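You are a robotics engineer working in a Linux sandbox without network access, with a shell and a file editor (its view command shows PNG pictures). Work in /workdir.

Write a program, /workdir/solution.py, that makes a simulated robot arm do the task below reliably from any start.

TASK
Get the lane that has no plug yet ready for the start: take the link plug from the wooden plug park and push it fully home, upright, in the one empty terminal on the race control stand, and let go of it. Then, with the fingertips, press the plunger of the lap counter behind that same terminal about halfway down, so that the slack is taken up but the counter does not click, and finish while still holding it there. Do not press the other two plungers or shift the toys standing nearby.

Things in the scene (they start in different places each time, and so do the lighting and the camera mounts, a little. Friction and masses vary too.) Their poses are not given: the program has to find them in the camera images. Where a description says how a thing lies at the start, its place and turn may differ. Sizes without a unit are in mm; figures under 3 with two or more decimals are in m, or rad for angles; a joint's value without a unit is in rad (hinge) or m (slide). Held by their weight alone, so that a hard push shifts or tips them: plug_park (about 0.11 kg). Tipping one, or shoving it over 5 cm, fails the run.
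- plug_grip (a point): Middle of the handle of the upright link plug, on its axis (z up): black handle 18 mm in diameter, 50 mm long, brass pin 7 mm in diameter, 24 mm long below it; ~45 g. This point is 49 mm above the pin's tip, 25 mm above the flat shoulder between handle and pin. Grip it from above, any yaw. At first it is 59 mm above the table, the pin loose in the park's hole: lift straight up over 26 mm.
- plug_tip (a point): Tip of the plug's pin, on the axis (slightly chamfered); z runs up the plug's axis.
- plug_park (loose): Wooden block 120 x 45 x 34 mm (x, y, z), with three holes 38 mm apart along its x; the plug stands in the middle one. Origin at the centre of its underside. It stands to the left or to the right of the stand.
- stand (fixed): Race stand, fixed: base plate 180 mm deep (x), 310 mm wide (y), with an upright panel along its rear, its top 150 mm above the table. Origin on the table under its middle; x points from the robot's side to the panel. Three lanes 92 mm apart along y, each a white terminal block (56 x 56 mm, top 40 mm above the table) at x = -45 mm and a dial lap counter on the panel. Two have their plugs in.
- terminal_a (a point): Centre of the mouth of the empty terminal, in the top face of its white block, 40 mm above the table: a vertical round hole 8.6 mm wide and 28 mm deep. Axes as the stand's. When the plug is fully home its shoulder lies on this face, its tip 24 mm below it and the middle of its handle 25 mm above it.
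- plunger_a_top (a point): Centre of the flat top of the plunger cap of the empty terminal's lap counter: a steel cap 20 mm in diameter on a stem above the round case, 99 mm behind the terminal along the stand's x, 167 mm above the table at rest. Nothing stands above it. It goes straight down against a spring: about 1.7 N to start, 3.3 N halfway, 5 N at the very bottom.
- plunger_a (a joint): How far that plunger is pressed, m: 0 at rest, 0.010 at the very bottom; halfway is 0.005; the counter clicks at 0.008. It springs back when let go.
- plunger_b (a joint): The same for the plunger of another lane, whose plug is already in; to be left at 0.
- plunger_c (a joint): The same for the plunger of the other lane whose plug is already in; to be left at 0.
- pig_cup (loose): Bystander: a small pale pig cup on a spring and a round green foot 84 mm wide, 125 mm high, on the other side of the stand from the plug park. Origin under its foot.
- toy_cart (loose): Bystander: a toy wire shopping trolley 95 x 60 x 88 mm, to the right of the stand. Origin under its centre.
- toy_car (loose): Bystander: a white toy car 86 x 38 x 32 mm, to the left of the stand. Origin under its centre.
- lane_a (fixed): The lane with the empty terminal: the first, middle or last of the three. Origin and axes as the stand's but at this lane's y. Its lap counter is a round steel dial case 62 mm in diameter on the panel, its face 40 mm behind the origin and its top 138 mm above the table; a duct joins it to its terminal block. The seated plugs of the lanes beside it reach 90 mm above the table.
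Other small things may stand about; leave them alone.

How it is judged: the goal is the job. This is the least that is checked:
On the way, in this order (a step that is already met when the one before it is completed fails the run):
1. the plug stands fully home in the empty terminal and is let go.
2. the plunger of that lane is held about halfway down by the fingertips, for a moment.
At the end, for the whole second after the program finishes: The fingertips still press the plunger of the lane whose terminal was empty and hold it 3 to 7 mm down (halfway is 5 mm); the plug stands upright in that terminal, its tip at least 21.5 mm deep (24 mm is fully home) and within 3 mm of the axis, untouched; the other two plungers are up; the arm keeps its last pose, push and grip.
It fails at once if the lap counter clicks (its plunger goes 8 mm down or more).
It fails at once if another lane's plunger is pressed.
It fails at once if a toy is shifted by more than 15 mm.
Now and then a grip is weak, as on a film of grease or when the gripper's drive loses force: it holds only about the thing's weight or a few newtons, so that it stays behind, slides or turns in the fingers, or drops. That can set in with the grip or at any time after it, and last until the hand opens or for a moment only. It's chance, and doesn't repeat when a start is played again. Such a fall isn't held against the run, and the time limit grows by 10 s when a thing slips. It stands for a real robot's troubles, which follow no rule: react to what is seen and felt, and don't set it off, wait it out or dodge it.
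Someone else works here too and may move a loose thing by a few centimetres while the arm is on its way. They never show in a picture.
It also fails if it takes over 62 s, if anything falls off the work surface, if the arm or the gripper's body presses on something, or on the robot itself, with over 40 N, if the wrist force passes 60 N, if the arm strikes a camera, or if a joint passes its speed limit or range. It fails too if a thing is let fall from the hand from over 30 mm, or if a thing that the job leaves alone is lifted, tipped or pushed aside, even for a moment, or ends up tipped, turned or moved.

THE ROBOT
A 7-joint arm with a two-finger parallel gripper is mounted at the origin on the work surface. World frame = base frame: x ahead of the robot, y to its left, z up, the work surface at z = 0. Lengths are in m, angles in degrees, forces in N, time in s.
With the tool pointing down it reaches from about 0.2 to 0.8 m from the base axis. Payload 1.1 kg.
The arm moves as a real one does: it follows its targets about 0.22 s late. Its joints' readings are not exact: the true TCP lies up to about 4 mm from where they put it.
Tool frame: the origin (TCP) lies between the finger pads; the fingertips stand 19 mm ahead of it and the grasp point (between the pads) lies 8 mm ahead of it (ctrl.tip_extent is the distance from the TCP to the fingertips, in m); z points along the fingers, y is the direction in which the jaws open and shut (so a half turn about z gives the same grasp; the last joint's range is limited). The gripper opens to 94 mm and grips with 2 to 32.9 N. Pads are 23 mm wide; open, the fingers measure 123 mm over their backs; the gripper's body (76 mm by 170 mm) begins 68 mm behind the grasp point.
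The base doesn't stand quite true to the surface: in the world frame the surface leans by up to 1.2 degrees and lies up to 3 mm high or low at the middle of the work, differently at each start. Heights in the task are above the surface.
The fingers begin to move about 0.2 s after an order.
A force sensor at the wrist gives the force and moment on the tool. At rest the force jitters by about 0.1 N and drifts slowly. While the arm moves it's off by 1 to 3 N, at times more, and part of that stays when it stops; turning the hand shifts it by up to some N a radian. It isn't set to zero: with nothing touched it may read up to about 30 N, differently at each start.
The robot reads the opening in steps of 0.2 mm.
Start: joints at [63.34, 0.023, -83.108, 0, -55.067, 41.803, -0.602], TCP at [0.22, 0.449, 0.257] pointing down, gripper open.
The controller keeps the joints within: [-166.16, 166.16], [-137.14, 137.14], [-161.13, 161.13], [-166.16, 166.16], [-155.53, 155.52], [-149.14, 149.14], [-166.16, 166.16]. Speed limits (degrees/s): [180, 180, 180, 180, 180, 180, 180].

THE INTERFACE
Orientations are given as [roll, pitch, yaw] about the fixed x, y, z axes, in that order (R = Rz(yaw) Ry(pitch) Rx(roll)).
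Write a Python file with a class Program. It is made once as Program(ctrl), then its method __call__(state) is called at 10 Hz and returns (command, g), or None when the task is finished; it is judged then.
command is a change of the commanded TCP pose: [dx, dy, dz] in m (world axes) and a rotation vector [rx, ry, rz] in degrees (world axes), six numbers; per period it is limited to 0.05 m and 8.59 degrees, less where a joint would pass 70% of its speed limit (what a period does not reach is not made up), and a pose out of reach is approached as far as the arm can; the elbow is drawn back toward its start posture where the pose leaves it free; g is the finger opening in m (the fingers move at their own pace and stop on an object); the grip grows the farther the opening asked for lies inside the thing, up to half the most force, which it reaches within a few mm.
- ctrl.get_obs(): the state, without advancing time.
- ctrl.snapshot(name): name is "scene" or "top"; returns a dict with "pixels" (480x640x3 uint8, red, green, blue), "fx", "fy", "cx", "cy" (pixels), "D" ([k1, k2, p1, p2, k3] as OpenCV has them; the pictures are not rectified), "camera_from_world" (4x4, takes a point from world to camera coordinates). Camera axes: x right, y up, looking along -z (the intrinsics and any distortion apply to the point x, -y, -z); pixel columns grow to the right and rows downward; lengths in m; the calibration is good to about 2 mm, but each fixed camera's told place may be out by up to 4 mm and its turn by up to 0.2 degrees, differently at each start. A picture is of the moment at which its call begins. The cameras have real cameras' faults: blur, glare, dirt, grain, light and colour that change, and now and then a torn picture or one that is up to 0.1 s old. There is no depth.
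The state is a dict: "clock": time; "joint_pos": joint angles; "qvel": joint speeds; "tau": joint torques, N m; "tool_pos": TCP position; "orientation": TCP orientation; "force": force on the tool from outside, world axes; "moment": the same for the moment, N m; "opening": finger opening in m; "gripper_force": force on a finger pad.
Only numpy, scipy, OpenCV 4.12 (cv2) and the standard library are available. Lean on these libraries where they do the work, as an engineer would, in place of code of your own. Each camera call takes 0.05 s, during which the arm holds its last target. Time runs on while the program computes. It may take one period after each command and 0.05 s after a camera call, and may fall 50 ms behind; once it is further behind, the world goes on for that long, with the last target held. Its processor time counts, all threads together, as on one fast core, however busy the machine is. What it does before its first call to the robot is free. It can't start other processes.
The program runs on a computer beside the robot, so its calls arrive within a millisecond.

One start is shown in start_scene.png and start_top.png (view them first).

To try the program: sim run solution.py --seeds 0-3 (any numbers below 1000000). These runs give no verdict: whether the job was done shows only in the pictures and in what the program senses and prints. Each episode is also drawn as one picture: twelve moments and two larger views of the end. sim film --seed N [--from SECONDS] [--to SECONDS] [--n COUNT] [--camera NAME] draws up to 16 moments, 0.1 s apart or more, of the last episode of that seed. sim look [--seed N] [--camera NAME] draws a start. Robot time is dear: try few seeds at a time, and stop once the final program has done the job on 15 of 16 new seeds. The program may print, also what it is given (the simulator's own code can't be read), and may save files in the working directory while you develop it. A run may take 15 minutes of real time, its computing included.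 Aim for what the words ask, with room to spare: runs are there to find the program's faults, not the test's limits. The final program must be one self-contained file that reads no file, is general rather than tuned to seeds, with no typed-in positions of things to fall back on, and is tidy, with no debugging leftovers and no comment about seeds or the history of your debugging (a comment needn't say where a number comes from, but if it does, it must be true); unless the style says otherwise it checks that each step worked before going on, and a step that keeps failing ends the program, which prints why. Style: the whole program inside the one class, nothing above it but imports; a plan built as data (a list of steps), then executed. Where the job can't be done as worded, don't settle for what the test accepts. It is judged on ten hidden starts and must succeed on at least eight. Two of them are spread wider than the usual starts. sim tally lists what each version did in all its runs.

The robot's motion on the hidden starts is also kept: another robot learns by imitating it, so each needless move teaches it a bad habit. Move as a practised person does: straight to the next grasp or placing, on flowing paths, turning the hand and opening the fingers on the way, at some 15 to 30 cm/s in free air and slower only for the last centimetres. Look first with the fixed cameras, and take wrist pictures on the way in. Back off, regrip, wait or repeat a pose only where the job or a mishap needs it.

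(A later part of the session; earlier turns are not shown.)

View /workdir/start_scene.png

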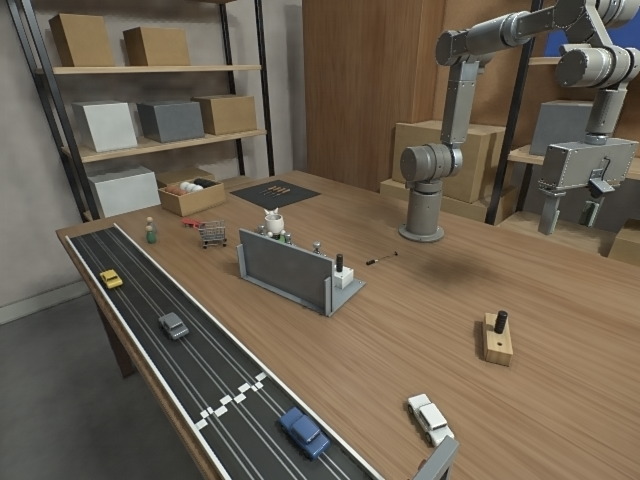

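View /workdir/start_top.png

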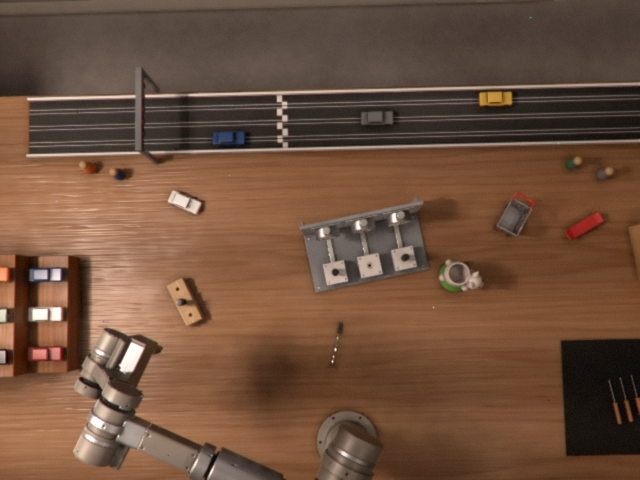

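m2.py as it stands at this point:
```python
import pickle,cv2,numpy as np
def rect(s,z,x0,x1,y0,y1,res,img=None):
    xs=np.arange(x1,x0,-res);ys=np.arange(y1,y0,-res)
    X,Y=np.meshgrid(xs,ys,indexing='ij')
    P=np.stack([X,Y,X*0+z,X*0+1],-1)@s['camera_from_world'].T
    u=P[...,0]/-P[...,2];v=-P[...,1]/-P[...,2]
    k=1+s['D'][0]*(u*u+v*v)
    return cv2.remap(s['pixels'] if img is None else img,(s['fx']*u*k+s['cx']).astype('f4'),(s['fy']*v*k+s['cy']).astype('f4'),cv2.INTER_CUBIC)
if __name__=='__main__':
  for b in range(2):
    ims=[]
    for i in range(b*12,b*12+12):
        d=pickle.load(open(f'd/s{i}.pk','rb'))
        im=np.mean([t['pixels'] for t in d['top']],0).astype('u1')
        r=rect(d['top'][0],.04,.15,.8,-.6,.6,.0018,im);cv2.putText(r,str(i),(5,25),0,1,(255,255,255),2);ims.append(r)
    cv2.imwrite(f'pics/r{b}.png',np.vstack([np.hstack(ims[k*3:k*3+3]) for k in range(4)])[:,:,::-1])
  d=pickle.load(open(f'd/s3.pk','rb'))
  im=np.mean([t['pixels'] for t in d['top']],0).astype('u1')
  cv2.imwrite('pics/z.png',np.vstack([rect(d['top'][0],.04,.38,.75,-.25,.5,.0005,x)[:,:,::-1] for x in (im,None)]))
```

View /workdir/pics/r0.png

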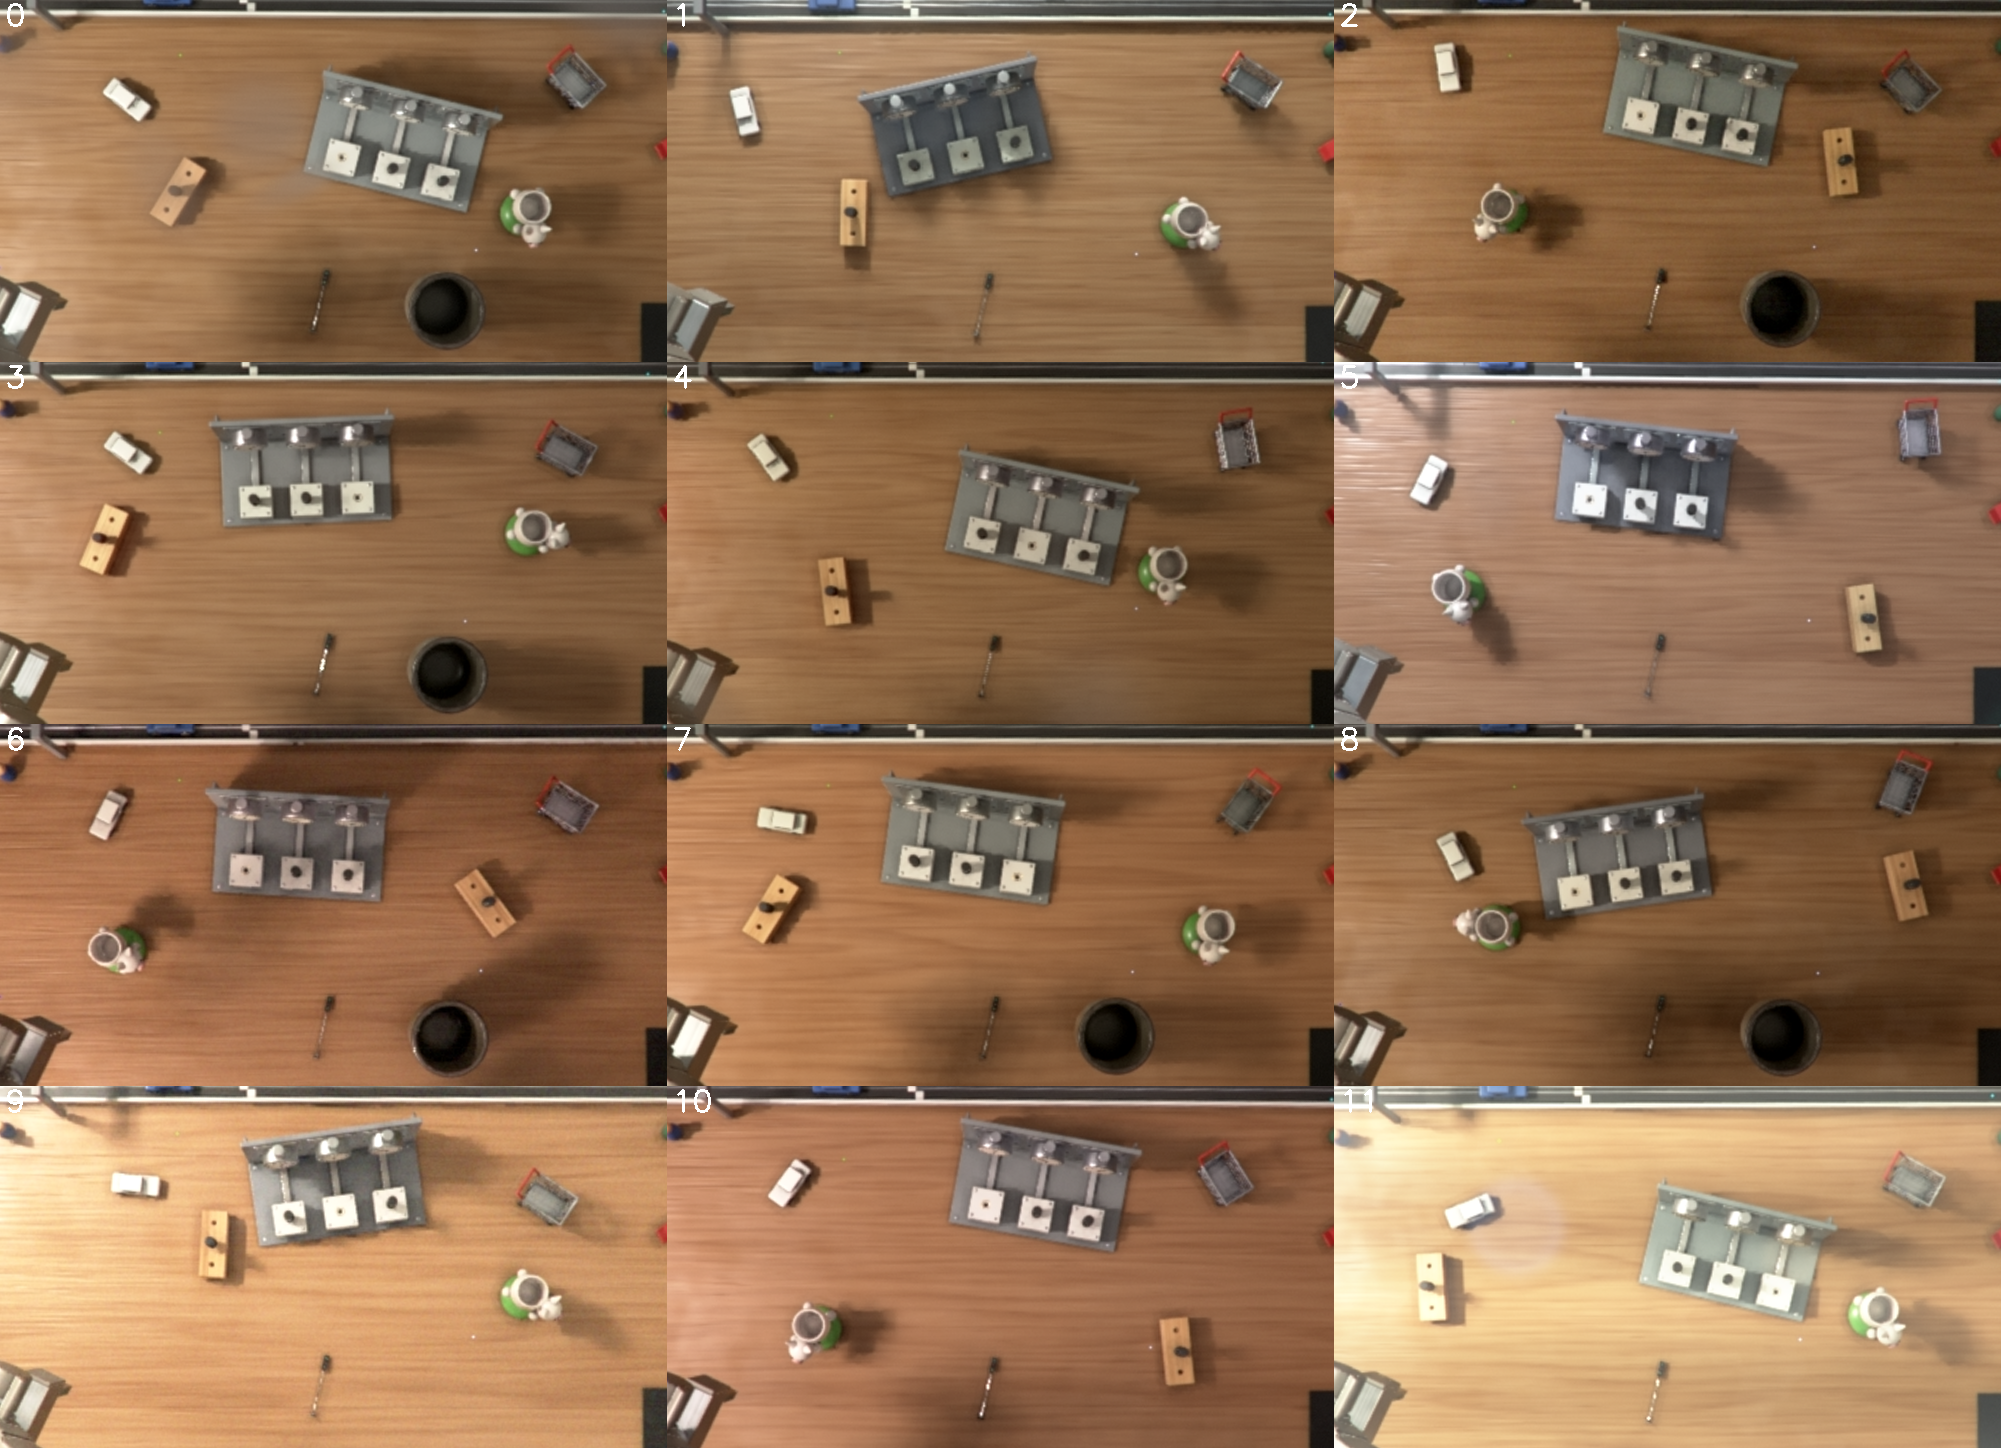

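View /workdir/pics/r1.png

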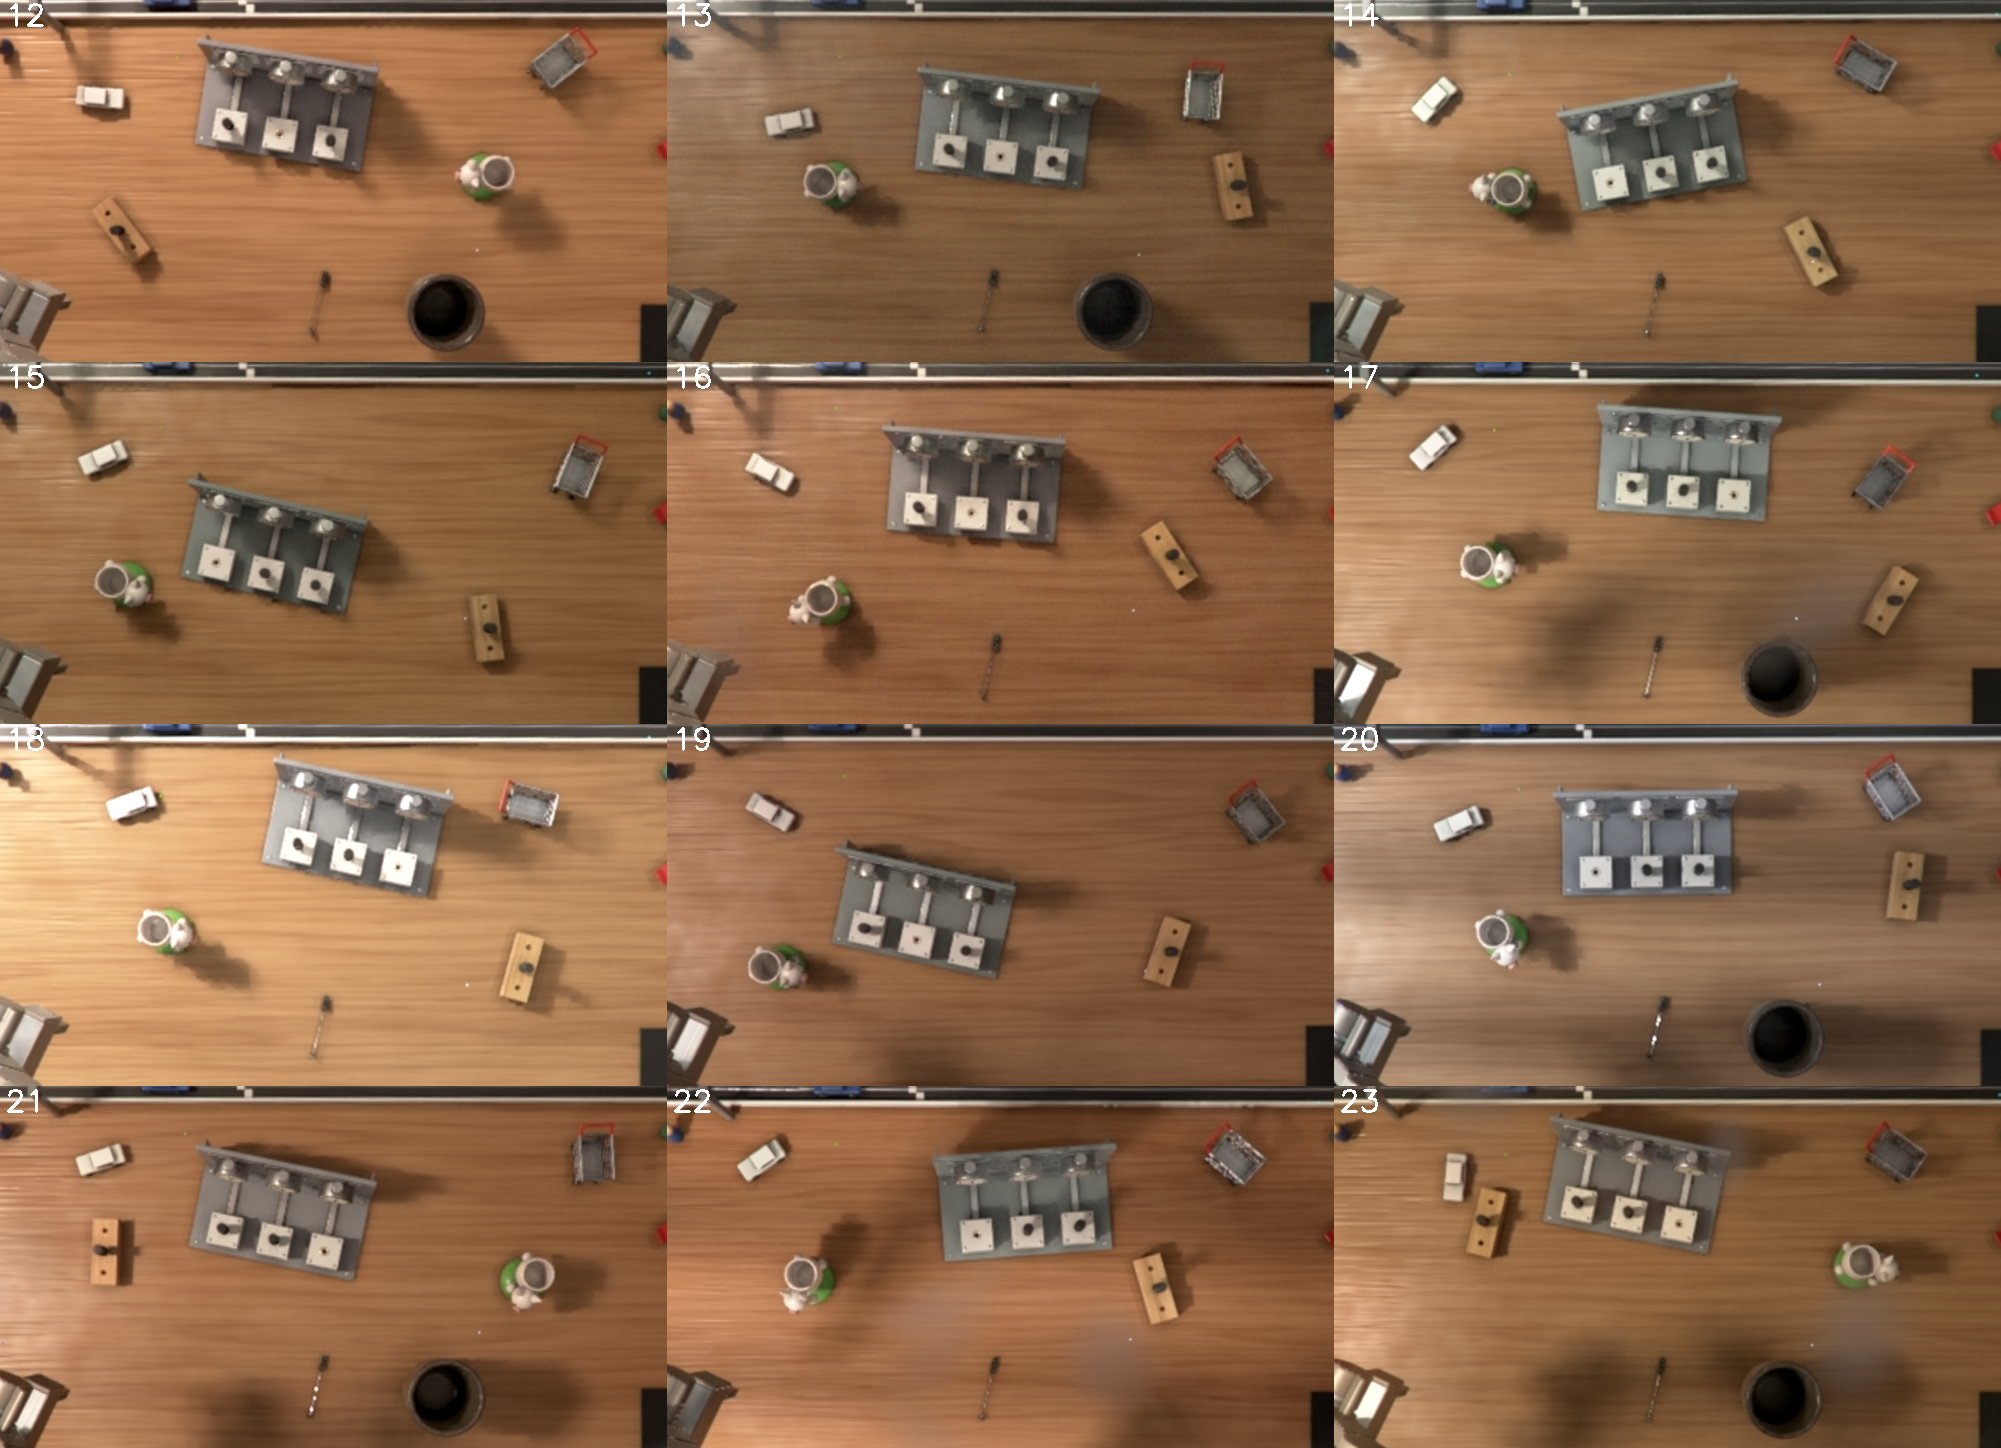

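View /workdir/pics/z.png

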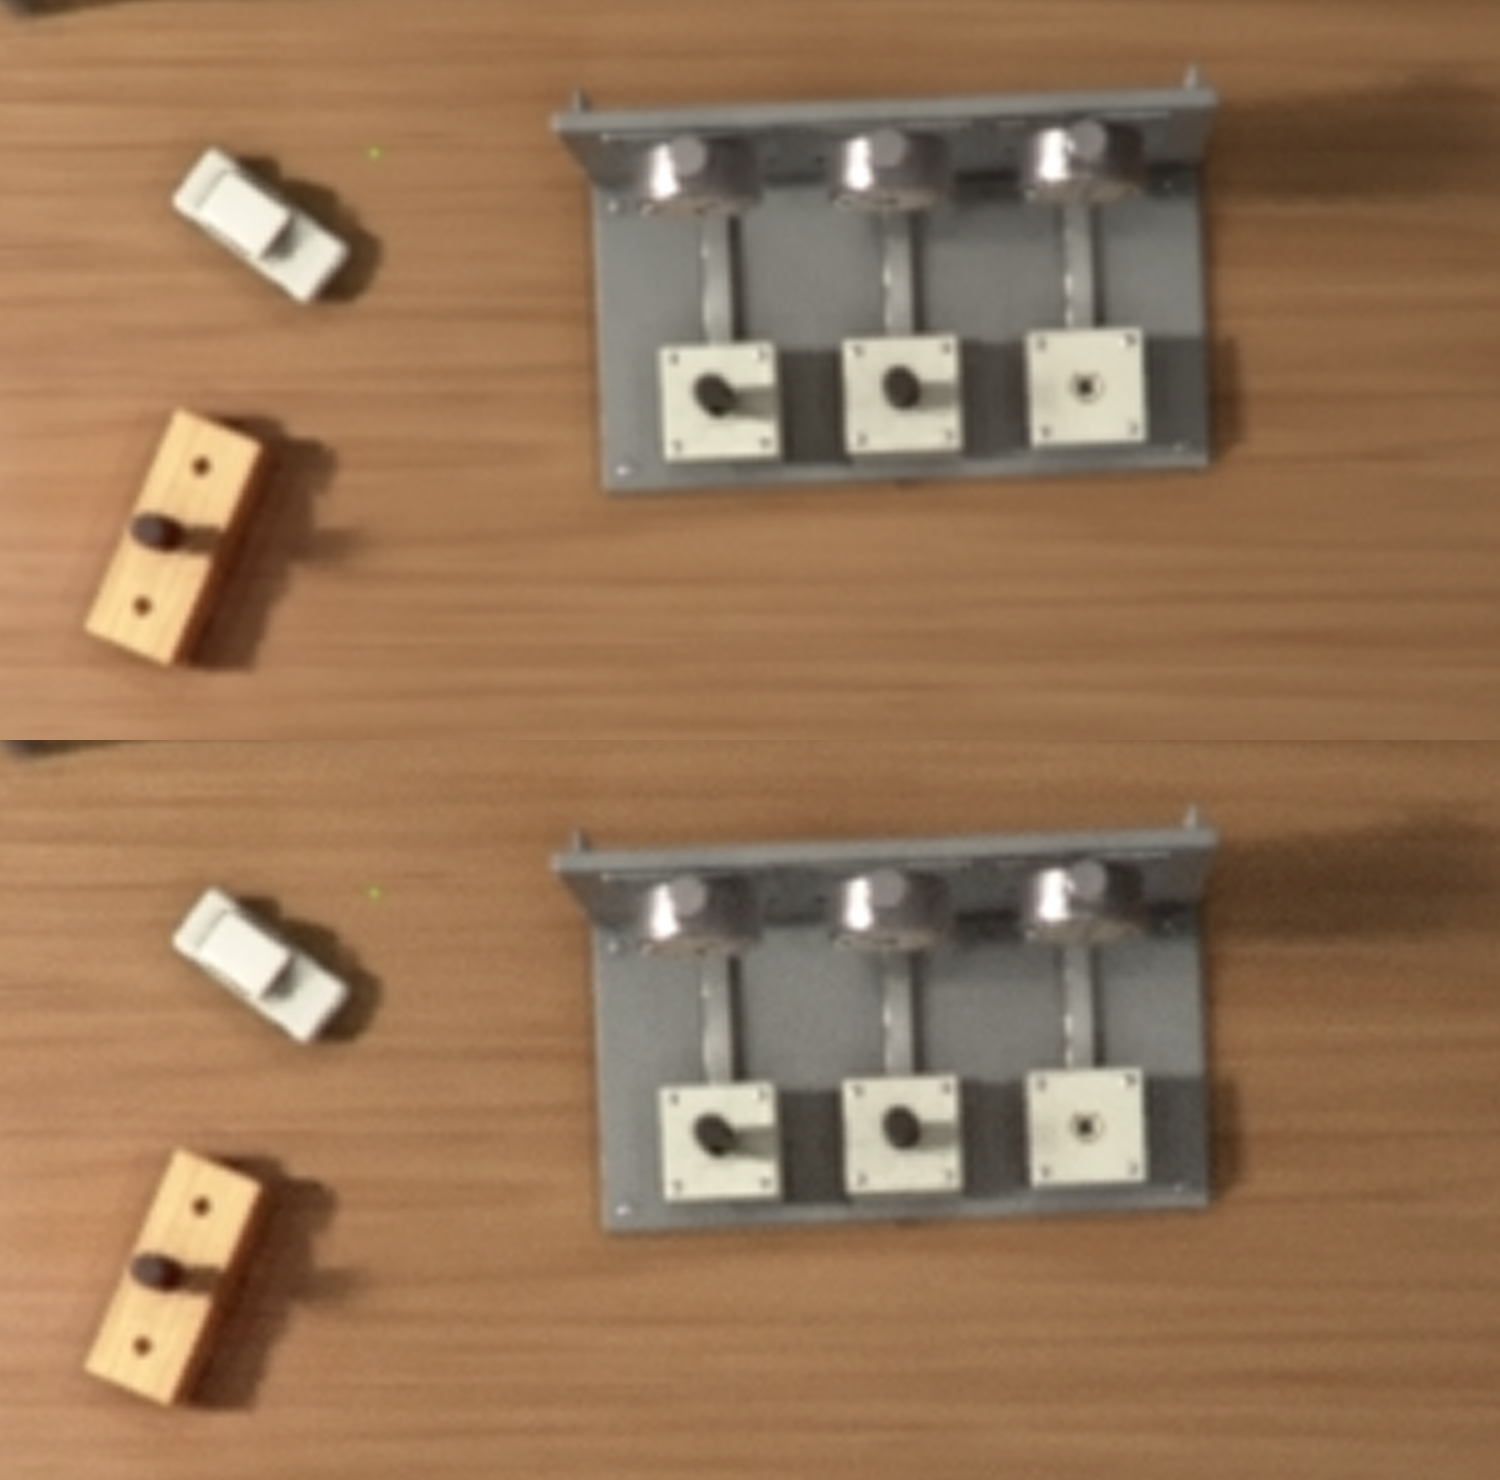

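```bash
cd /workdir; cat > m3.py <<'E'
from m2 import *
ims=[]
for i in range(24):
    d=pickle.load(open(f'd/s{i}.pk','rb'))
    im=np.mean([t['pixels'] for t in d['top']],0).astype('u1')
    r=rect(d['top'][0],.01,-.08,.12,-.11,.11,.0007,im);cv2.drawMarker(r,(157,171),(255,0,0));ims.append(r)
    print(i,np.linalg.inv(d['top'][0]['camera_from_world'])[:3,3].round(3),np.linalg.inv(d['scene'][0]['camera_from_world'])[:3,3].round(3))
cv2.imwrite(f'pics/z.png',np.vstack([np.hstack(ims[k*6:k*6+6]) for k in range(4)])[:,:,::-1])
d=pickle.load(open(f'd/s3.pk','rb'))
im=np.mean([t['pixels'] for t in d['scene']],0).astype('u1')
cv2.imwrite('pics/z2.png',cv2.resize(im[0:380,220:640,::-1],None,fx=3.5,fy=3.5,interpolation=cv2.INTER_CUBIC))
E
python3 m3.py
```

View /workdir/pics/z.png

View /workdir/pics/z2.png

```text
0 [ 0.37  -0.021  1.617] [1.024 0.589 0.548]
1 [0.382 0.009 1.639] [1.033 0.573 0.493]
2 [0.358 0.002 1.639] [1.041 0.592 0.537]
3 [ 3.450e-01 -1.000e-03  1.637e+00] [1.031 0.58  0.54 ]
4 [ 0.374 -0.     1.646] [1.046 0.611 0.52 ]
5 [ 0.364 -0.008  1.628] [1.029 0.572 0.535]
6 [ 0.415 -0.013  1.633] [1.032 0.586 0.529]
7 [ 0.337 -0.028  1.621] [1.013 0.568 0.517]
8 [0.397 0.02  1.632] [1.059 0.594 0.496]
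9 [0.385 0.018 1.641] [1.039 0.604 0.5  ]
10 [ 0.413 -0.013  1.65 ] [1.034 0.594 0.523]
11 [0.349 0.01  1.643] [1.014 0.614 0.523]
12 [0.353 0.03  1.63 ] [1.023 0.604 0.54 ]
13 [ 0.407 -0.005  1.643] [1.055 0.592 0.527]
14 [0.37  0.018 1.633] [1.038 0.587 0.521]
15 [ 0.354 -0.013  1.638] [1.024 0.562 0.521]
16 [ 0.371 -0.002  1.641] [1.049 0.594 0.511]
17 [ 0.385 -0.007  1.628] [1.033 0.569 0.538]
18 [ 0.346 -0.015  1.641] [1.027 0.596 0.52 ]
19 [ 0.367 -0.018  1.635] [1.047 0.581 0.529]
20 [0.366 0.045 1.64 ] [1.03  0.586 0.541]
21 [0.414 0.038 1.628] [1.035 0.58  0.526]
22 [0.372 0.005 1.613] [1.041 0.612 0.526]
23 [0.365 0.03  1.651] [1.027 0.603 0.517]
```

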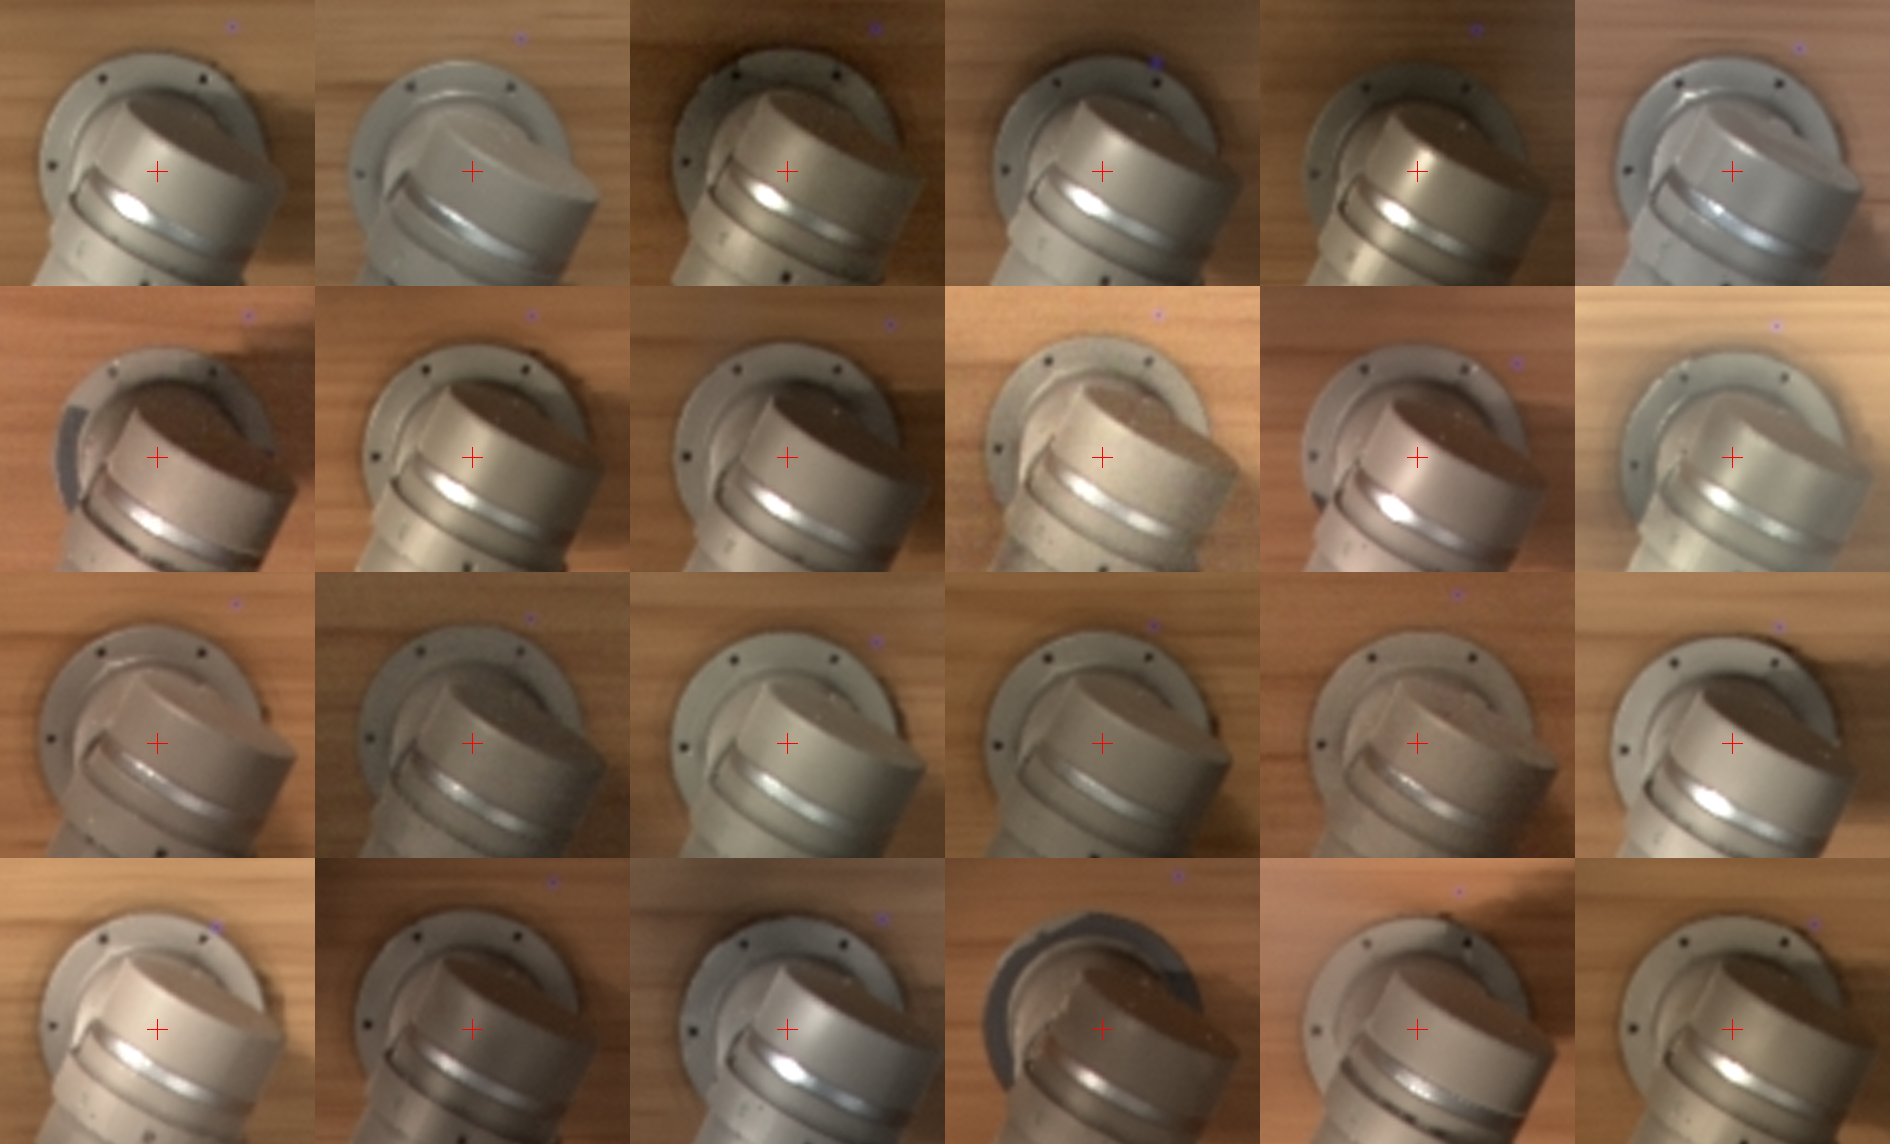

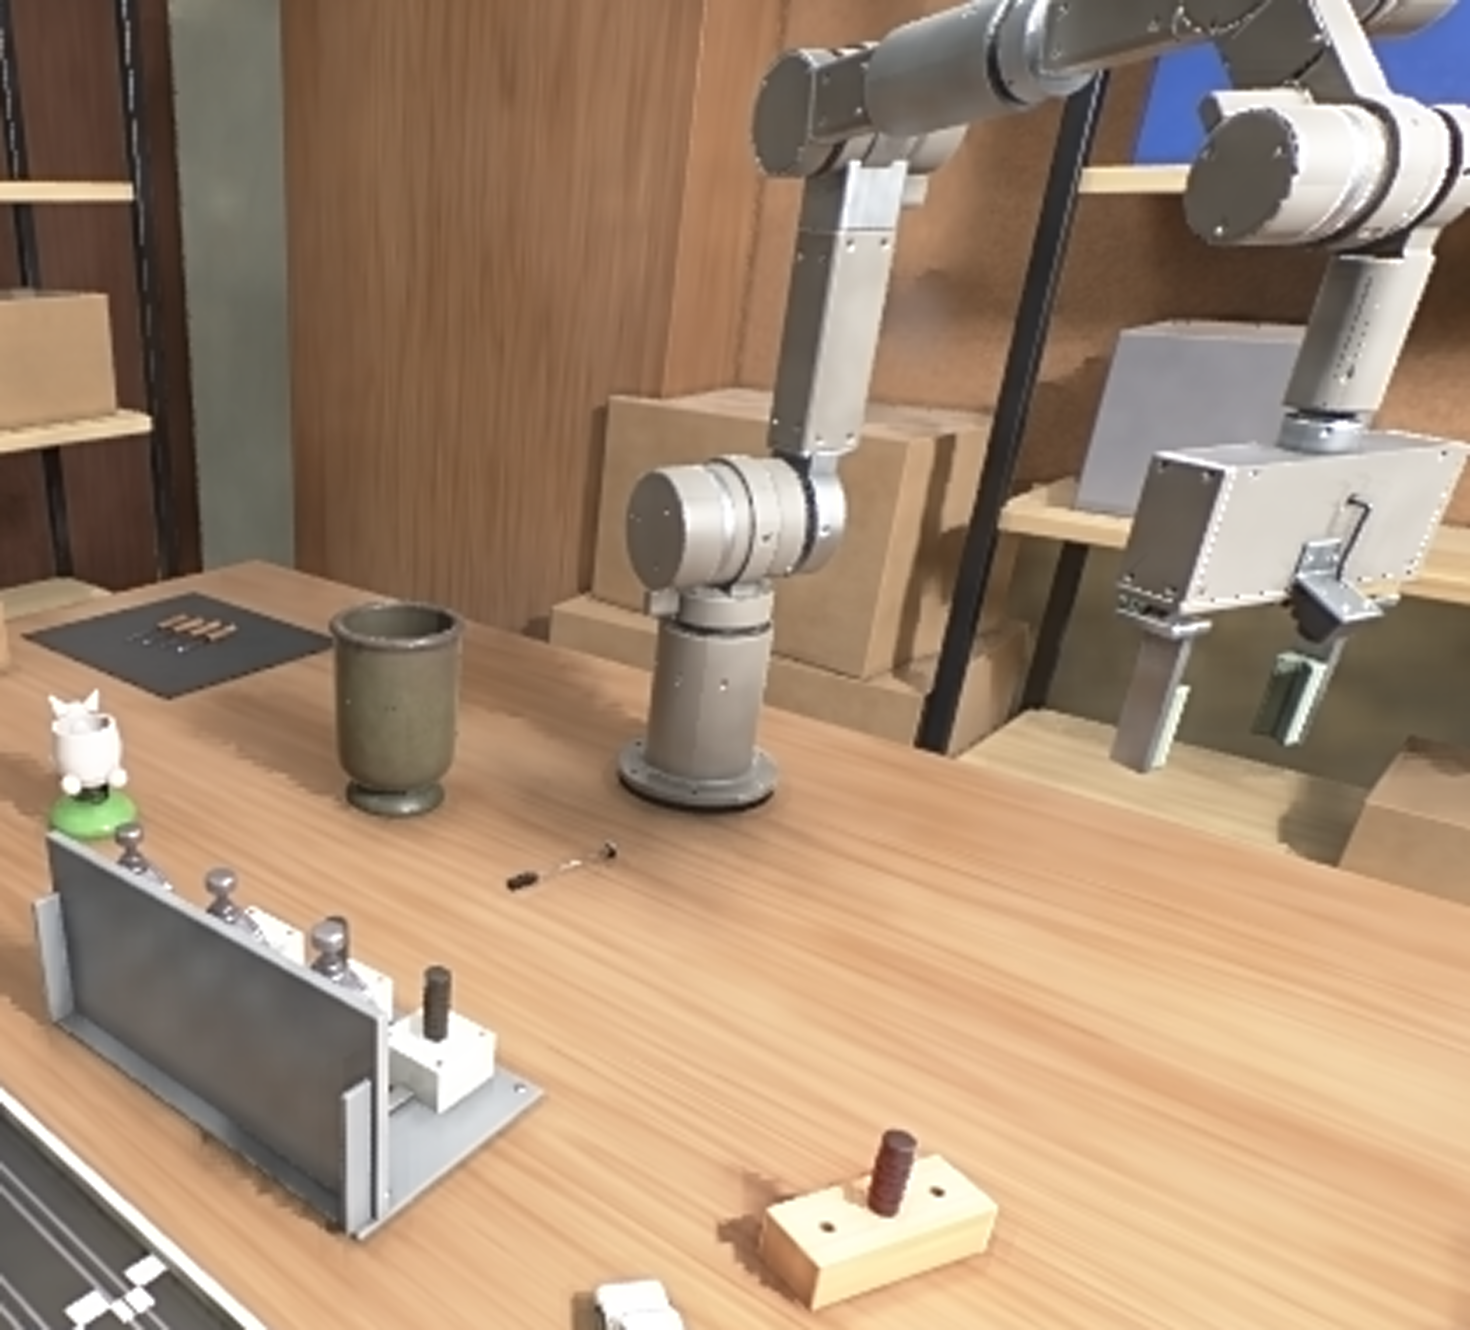

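```bash
cd /workdir; cat > vis.py <<'E'
import numpy as np, cv2
from scipy import ndimage, optimize
class V:
    @staticmethod
    def axes(yaw):
        c,s=np.cos(yaw),np.sin(yaw)
        return np.array([[c,s],[-s,c]])
    @staticmethod
    def project(shot,pts):
        T=shot['camera_from_world']
        p=pts@T[:3,:3].T+T[:3,3]
        x,y=-p[...,0]/p[...,2],p[...,1]/p[...,2]
        k1,k2,p1,p2,k3=(float(k) for k in shot['D'])
        r=x*x+y*y; k=1+r*(k1+r*(k2+r*k3))
        return (shot['fx']*(x*k+2*p1*x*y+p2*(r+2*x*x))+shot['cx'], shot['fy']*(y*k+p1*(r+2*y*y)+2*p2*x*y)+shot['cy'])
    def sample(self,shot,xy,z):
        u,v=self.project(shot,np.concatenate([xy,np.full(xy.shape[:-1]+(1,),z)],-1))
        return cv2.remap(shot['pixels'],u.astype('f4'),v.astype('f4'),cv2.INTER_CUBIC,borderMode=cv2.BORDER_REPLICATE).astype('f4').clip(0)
    def plan_view(self,shot,centre,half,res,z,yaw=0.):
        n=np.round(np.array(half)/res).astype(int)
        g=np.stack(np.mgrid[-n[0]:n[0]+1,-n[1]:n[1]+1],-1)*res@self.axes(yaw)+centre
        return self.sample(shot,g,z),g
    @staticmethod
    def spots(img,sigma):
        g=np.log(img+8)
        return cv2.GaussianBlur(g,(0,0),2*sigma)-cv2.GaussianBlur(g,(0,0),sigma)
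    def fit_dots(self,shot,centre,yaw,z,dots,radius,turn=True,reach=.004):
        res=.0008
        img,g=self.plan_view(shot,centre,np.abs(dots).max(0)+.018,res,z,yaw)
        m=self.spots(img[...,:2].mean(2),radius/res)
        mid=(np.array(m.shape)-1)/2
        def vals(p): return ndimage.map_coordinates(m,((dots@self.axes(p[2]*.01)+p[:2]*1e-3)/res+mid).T,order=1)
        r=optimize.minimize(lambda p:-vals(p).sum(),np.zeros(3),method='Nelder-Mead',options=dict(initial_simplex=np.vstack([np.zeros(3),np.eye(3)*1.5]),xatol=.03,fatol=1e-3))
        return centre+r.x[:2]*1e-3@self.axes(yaw),yaw+r.x[2]*.01,vals(r.x)
    def find_stand(self,shot):
        res=.004
        img,g=self.plan_view(shot,np.array([.5,0]),(.3,.45),res,.04)
        white=img.min(2)
        t=np.stack(np.mgrid[-38:39,-38:39],-1)*res
        best=(-1,)
        for yaw in np.radians(np.arange(-48,49,4)):
            p=t@self.axes(yaw).T
            dy=np.abs(np.abs(np.abs(p[...,1])-.046)-.046)
            d=np.maximum(np.abs(p[...,0]),dy)
            inner=((d<.026)&(np.hypot(p[...,0],dy)>.014)).astype('f4'); ring=((d>.031)&(d<.042)).astype('f4')
            sc=cv2.filter2D(white,-1,inner/inner.sum()-ring/ring.sum())
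            i=np.unravel_index(sc.argmax(),sc.shape)
            if sc[i]>best[0]: best=(sc[i],g[i],yaw)
        sc,c,yaw=best
        lanes=np.array([[0,-.092],[0,0],[0,.092]])
        # edges
        for it in range(3):
            A=[];b=[]
            R=self.axes(yaw); cam=np.linalg.inv(shot['camera_from_world'])[:2,3]
            s=np.arange(-.007,.00701,.0005); along=np.linspace(-.017,.017,8)
            for l in lanes:
                for n in np.array([[1,0],[0,1],[-1,0],[0,-1]]):
                    tt=np.array([-n[1],n[0]])
                    for al in (-.015,.015):
                        e=l+.028*n+al*tt
                        pts=e+s[:,None,None]*n+np.linspace(-.007,.007,5)[None,:,None]*tt
                        pr=self.sample(shot,pts@R+c,.04).mean((1,2))
                        d=-ndimage.gaussian_filter1d(pr,2,order=1)
                        k=np.clip(d.argmax(),1,len(s)-2)
                        off=s[k]+.0005*np.clip(.5*(d[k-1]-d[k+1])/(d[k-1]-2*d[k]+d[k+1]-1e-9),-1,1)
                        A.append([n[0],n[1],e[0]*n[1]-e[1]*n[0],1]);b.append(off)
            A=np.array(A,float);b=np.array(b)
            x=optimize.least_squares(lambda x:A@x-b,np.zeros(4),loss='soft_l1',f_scale=.0004).x
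            c=c+x[:2]@R;yaw+=x[2]
        dark=[]
        for l in lanes:
            im,_=self.plan_view(shot,c+l@self.axes(yaw),(.024,.024),.002,.04,yaw)
            im=im.mean(2); dark.append(im[8:17,8:17].mean()/np.percentile(im,75))
        return c,yaw,np.array(dark),sc,x[3],np.std(A@x-b)
    def find_park(self,shot,centre,half,stand,plug=True):
        res=.002
        img,g=self.plan_view(shot,centre,half,res,.034)
        grey=img[...,:2].mean(2)
        L=np.log(cv2.GaussianBlur(grey,(0,0),.8)+8)
        k=lambda n:cv2.getStructuringElement(cv2.MORPH_ELLIPSE,(n,n))
        def shift(a,d): return cv2.warpAffine(a,np.float32([[1,0,-d[1]/res],[0,1,-d[0]/res]]),a.shape[::-1],borderMode=cv2.BORDER_REPLICATE)
        ring=lambda r:np.min([shift(L,r*self.axes(a)[0]) for a in np.arange(8)*np.pi/4],0)
        hole=ring(.009)-L
        blob=cv2.morphologyEx(L,cv2.MORPH_BLACKHAT,k(15))
        wood=cv2.GaussianBlur((img[...,0]-img[...,2])/(img.sum(2)+24),(0,0),8)
        hole=cv2.dilate(hole,np.ones((2,2)))
        if stand is not None:
            p=np.abs((g-stand[0])@self.axes(stand[1]).T-[.045,0]); hole[(p[...,0]<.11)&(p[...,1]<.16)]=0
        best=[]
        for yaw in np.radians(np.arange(-90,90,4)):
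            u=.038*self.axes(yaw)[0]
            sc=np.minimum(np.minimum(shift(hole,u),shift(hole,-u)),blob)
            i=np.unravel_index(sc.argmax(),sc.shape)
            best.append((sc[i],g[i],yaw))
        best.sort(key=lambda b:-b[0])
        sc,c,yaw=best[0]
        second=max([b[0] for b in best if np.linalg.norm(b[1]-c)>.02])
        c,yaw,v=self.fit_dots(shot,c,yaw,.034,np.array([[.038,0],[-.038,0]]),.003)
        return c,yaw,sc,second,v
    def find_base(self,shot):
        a=np.radians(np.arange(-50,115,3));n=np.stack([np.cos(a),np.sin(a)],-1)
        s=np.arange(.062,.1,.0005)
        im=self.sample(shot,n[:,None]*s[None,:,None],.012)
        ch=(im[...,0]-im[...,2])/(im.sum(2)+24)
        d=ndimage.gaussian_filter(ch,(.7,3),order=(0,1))
        r=s[d.argmax(1)]
        f=optimize.least_squares(lambda x:np.linalg.norm(n*r[:,None]-x[:2],axis=1)-x[2],[0,0,.08],loss='soft_l1',f_scale=.0005)
        f2=optimize.least_squares(lambda x:np.linalg.norm(n*r[:,None]-x[:2],axis=1)-.081,[0,0],loss='soft_l1',f_scale=.0005)
        return f.x,f2.x,np.median(np.abs(f.fun))
if __name__=='__main__':
    import pickle,time
    np.set_printoptions(precision=2,suppress=True,linewidth=200)
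    v=V()
    for i in range(24):
        d=pickle.load(open(f'd/s{i}.pk','rb'))
        sh=dict(d['top'][0]);sh['pixels']=np.median([t['pixels'] for t in d['top'][:3]],0).astype('f4')
        t=time.time();c,yaw,dark,sc,grow,rs=v.find_stand(sh);t1=time.time()
        l=(dark.argmax()-1)*.092;h=c+l*v.axes(yaw)[1]
        h2,_,hv=v.fit_dots(sh,h,yaw,.04,np.zeros((1,2)),.003)
        scr=np.array([[a*.022,b*.022+l] for a in(-1,1) for b in (-1,1) for l in (-.092,0,.092)])
        c3,y3,_=v.fit_dots(sh,c,yaw,.04,scr,.0018);h3=c3+l*v.axes(y3)[1]
        t2=time.time();p=v.find_park(sh,np.array([.47,0]),(.28,.58),(c,yaw));t3=time.time()
        b=v.find_base(sh)
        a=np.radians([-30,30,90]);cb,yb,vb=v.fit_dots(sh,b[1],0,.012,.0705*np.stack([np.cos(a),np.sin(a)],-1),.0025)
        print(i,h*1e3,'%.1f'%np.degrees(yaw),dark,'%.0f %.2f %.2f'%(sc,grow*1e3,rs*1e3),(h2-h)*1e3,(h3-h)*1e3,'| park',p[0]*1e3,'%.0f %.2f %.2f'%(np.degrees(p[1]),p[2],p[3]),p[4],'t %.2f %.2f'%(t1-t,t3-t2))
        print('      base',b[0]*1e3,b[1]*1e3,'%.2f'%(b[2]*1e3),(cb-b[1])*1e3,'%.1f'%np.degrees(yb),vb)
E
python3 vis.py
```

```text
0 [517.07 -14.09] -13.9 [0.47 0.47 0.82] 93 0.74 0.52 [0. 0.] [ 0.8  -1.34] | park [456.4  282.15] -31 0.39 0.10 [0.24 0.17] t 0.06 0.06
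      base [ 4.6   3.52 79.81] [3.27 2.84] 0.20 [1.32 0.67] -0.0 [0.2  0.21 0.2 ]
1 [521.39  63.83] 12.9 [0.53 0.77 0.49] 61 0.47 0.37 [0. 0.] [-0.69  0.18] | park [418.41 265.95] -1 0.42 0.07 [0.3  0.24] t 0.06 0.06
      base [-0.56  8.56 78.87] [-2.8  7.3] 0.19 [1.39 0.93] -0.1 [0.14 0.17 0.1 ]
2 [593.03  49.05] -11.9 [0.39 0.4  0.79] 81 0.50 0.40 [0. 0.] [ 0.34 -0.48] | park [ 511.02 -314.12] 7 0.60 0.11 [0.32 0.26] t 0.06 0.05
      base [ 6.75  0.47 80.52] [6.17 0.17] 0.40 [0.59 0.78] -0.1 [0.25 0.25 0.19]
3 [557.07 -42.98] 2.4 [0.78 0.39 0.37] 90 0.46 0.36 [-0.04  0.8 ] [ 0.4 -0.4] | park [482.59 415.71] -23 0.60 0.12 [0.28 0.25] t 0.06 0.06
      base [ 1.54 -3.09 80.32] [ 0.83 -3.57] 0.34 [0.55 0.78] -0.0 [0.2  0.13 0.17]
4 [470.11 -56.43] -12.1 [0.44 0.76 0.38] 72 0.45 0.45 [0.17 0.78] [ 0.3  -0.47] | park [388.13 300.61] 7 0.64 0.10 [0.3 0.3] t 0.06 0.06
      base [-1.05  2.66 78.25] [-4.03  1.18] 0.20 [2.21 0.22] -0.2 [0.13 0.13 0.12]
5 [553.05 140.99] -6.5 [0.41 0.43 0.84] 130 0.65 0.30 [0. 0.] [-0.44 -0.36] | park [ 340.2 -356.2] 8 0.51 0.14 [0.23 0.25] t 0.06 0.06
      base [ 2.43  2.96 79.1 ] [0.39 1.84] 0.17 [0.58 0.7 ] -0.2 [0.19 0.22 0.17]
6 [537.46 158.43] -3.4 [0.44 0.42 0.77] 80 0.51 0.38 [0. 0.] [ 1.15 -0.47] | park [ 478.54 -274.01] 36 0.41 0.16 [0.23 0.2 ] t 0.06 0.05
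      base [ 0.16 -3.56 77.95] [-3.06 -5.61] 0.45 [2.55 1.32] 0.7 [0.12 0.11 0.08]
7 [525.47 -29.89] -7.8 [0.81 0.42 0.39] 94 0.78 0.19 [-0.67  0.89] [ 0.35 -0.44] | park [468.55 416.67] -32 0.70 0.08 [0.35 0.3 ] t 0.06 0.06
      base [ 1.06 -2.53 79.77] [-0.27 -3.28] 0.23 [1.27 0.71] 0.1 [0.17 0.22 0.22]
8 [498.53 167.33] 8.2 [0.41 0.39 0.78] 90 0.36 0.43 [0. 0.] [ 0.6  -1.12] | park [ 510.28 -433.26] 14 0.38 0.14 [0.17 0.29] t 0.06 0.06
      base [ 1.67  0.7  79.57] [ 0.14 -0.23] 0.24 [0.64 0.7 ] -0.1 [0.15 0.16 0.23]
9 [574.94 -11.31] 7.8 [0.47 0.85 0.48] 120 0.84 0.45 [0. 0.] [-0.07 -0.47] | park [517.45 218.05] -3 0.46 0.12 [0.21 0.23] t 0.06 0.06
      base [ 7.32  3.59 78.65] [4.67 2.19] 0.25 [2.15 0.7 ] 0.0 [0.13 0.22 0.17]
10 [586.75  27.11] -10.3 [0.45 0.44 0.83] 104 0.58 0.43 [0. 0.] [ 0.35 -0.47] | park [ 322.82 -320.14] 6 0.45 0.10 [0.2 0.3] t 0.06 0.05
      base [ 1.38  2.73 79.14] [-0.73  1.8 ] 0.31 [1.91 0.7 ] -0.4 [0.12 0.16 0.13]
11 [ 430.05 -195.13] -13.3 [0.91 0.6  0.57] 89 0.94 0.59 [0.18 0.78] [ 0.29 -0.48] | park [439.58 428.78] 3 0.36 0.07 [0.18 0.13] t 0.06 0.06
      base [-4.05 -0.97 79.57] [-5.71 -1.8 ] 0.44 [1.15 0.55] 0.3 [0.11 0.1  0.1 ]
12 [559.15  96.84] -9.3 [0.4  0.76 0.36] 93 0.58 0.45 [0.11 0.79] [-0.46 -0.33] | park [386.59 385.98] 36 0.43 0.09 [0.33 0.28] t 0.06 0.06
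      base [ 4.83  4.79 78.78] [2.53 3.45] 0.19 [0.62 0.9 ] -0.1 [0.21 0.23 0.17]
13 [518.78   0.27] -6.8 [0.41 0.75 0.38] 76 0.43 0.26 [0. 0.] [ 0.34 -0.47] | park [ 466.75 -421.83] 11 0.49 0.10 [0.24 0.27] t 0.06 0.06
      base [ 4.54  1.54 79.24] [2.65 0.47] 0.20 [1.42 0.88] -0.1 [0.13 0.16 0.16]
14 [471.85 103.23] 10.4 [0.43 0.42 0.78] 99 0.46 0.24 [0. 0.] [-0.32 -0.48] | park [ 348.03 -258.52] 27 0.41 0.21 [0.25 0.2 ] t 0.06 0.06
      base [-0.73  2.46 79.83] [-1.95  1.67] 0.15 [0.36 0.45] 0.3 [0.16 0.21 0.23]
15 [440.   211.77] -13.0 [0.42 0.41 0.78] 99 0.42 0.24 [0. 0.] [-0.52 -0.31] | park [ 322.91 -277.3 ] 8 0.52 0.09 [0.22 0.34] t 0.06 0.06
      base [ 0.18  3.12 79.39] [-1.5   2.09] 0.18 [0.98 0.69] 0.1 [0.16 0.24 0.21]
16 [529.07  53.03] -4.3 [0.4  0.78 0.38] 99 0.58 0.37 [0. 0.] [-0.44 -0.36] | park [ 453.38 -305.23] 34 0.60 0.19 [0.32 0.33] t 0.06 0.05
      base [ 0.16 -2.74 79.16] [-1.79 -3.92] 0.16 [1.42 0.74] -0.1 [0.19 0.2  0.2 ]
17 [ 560.83 -119.17] -3.9 [0.78 0.42 0.45] 82 0.59 0.55 [0. 0.] [ 0.38 -0.43] | park [ 371.33 -403.92] -32 0.50 0.10 [0.27 0.24] t 0.06 0.06
      base [-4.46  4.86 80.51] [-5.03  4.6 ] 0.27 [0.87 0.74] 0.0 [0.11 0.2  0.21]
18 [ 542.93 -116.26] -12.0 [0.87 0.46 0.45] 114 1.02 0.25 [0.17 0.78] [ 0.32 -0.48] | park [ 362.72 -341.5 ] -15 0.41 0.06 [0.2  0.25] t 0.06 0.05
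      base [ 3.36  3.29 79.34] [1.77 2.08] 0.17 [1.3 0.7] 0.1 [0.15 0.21 0.14]
19 [412.4  151.58] -12.4 [0.39 0.79 0.36] 90 0.34 0.33 [0. 0.] [-0.47 -0.31] | park [ 391.49 -302.23] -20 0.66 0.08 [0.29 0.3 ] t 0.06 0.06
      base [ 5.59  3.62 79.06] [3.5  2.34] 0.21 [1.13 0.69] 0.3 [0.18 0.2  0.23]
20 [534.27 129.68] 0.8 [0.44 0.39 0.77] 107 0.38 0.34 [0. 0.] [ 0.4 -0.4] | park [ 510.69 -432.67] -7 0.59 0.10 [0.27 0.29] t 0.06 0.05
      base [-0.17 -4.13 80.05] [-1.19 -4.81] 0.20 [0.08 0.7 ] 0.1 [0.21 0.16 0.23]
21 [503.27  16.52] -11.8 [0.78 0.35 0.34] 82 0.39 0.45 [-0.78  0.17] [ 0.3  -0.47] | park [503.17 415.07] -2 0.62 0.13 [0.28 0.29] t 0.06 0.06
      base [10.32 10.27 72.41] [-1.02  7.61] 1.03 [ 5.49 -7.34] 3.9 [0.06 0.14 0.08]
22 [531.74  43.88] 4.3 [0.45 0.45 0.77] 76 0.83 0.49 [0. 0.] [ 1.29 -1.1 ] | park [ 435.86 -280.83] 17 0.53 0.12 [0.25 0.28] t 0.06 0.06
      base [-1.19 -0.26 80.21] [-2.06 -0.72] 0.19 [1.97 0.7 ] 0.3 [0.23 0.1  0.15]
23 [551.84 -20.26] -11.3 [0.78 0.39 0.39] 85 0.69 0.30 [0.16 0.78] [ 0.32 -0.47] | park [556.   328.36] -14 0.68 0.09 [0.29 0.37] t 0.07 0.06
      base [ 1.02 -0.75 79.72] [-0.34 -1.52] 0.20 [0.91 0.71] -0.6 [0.2  0.21 0.22]
```

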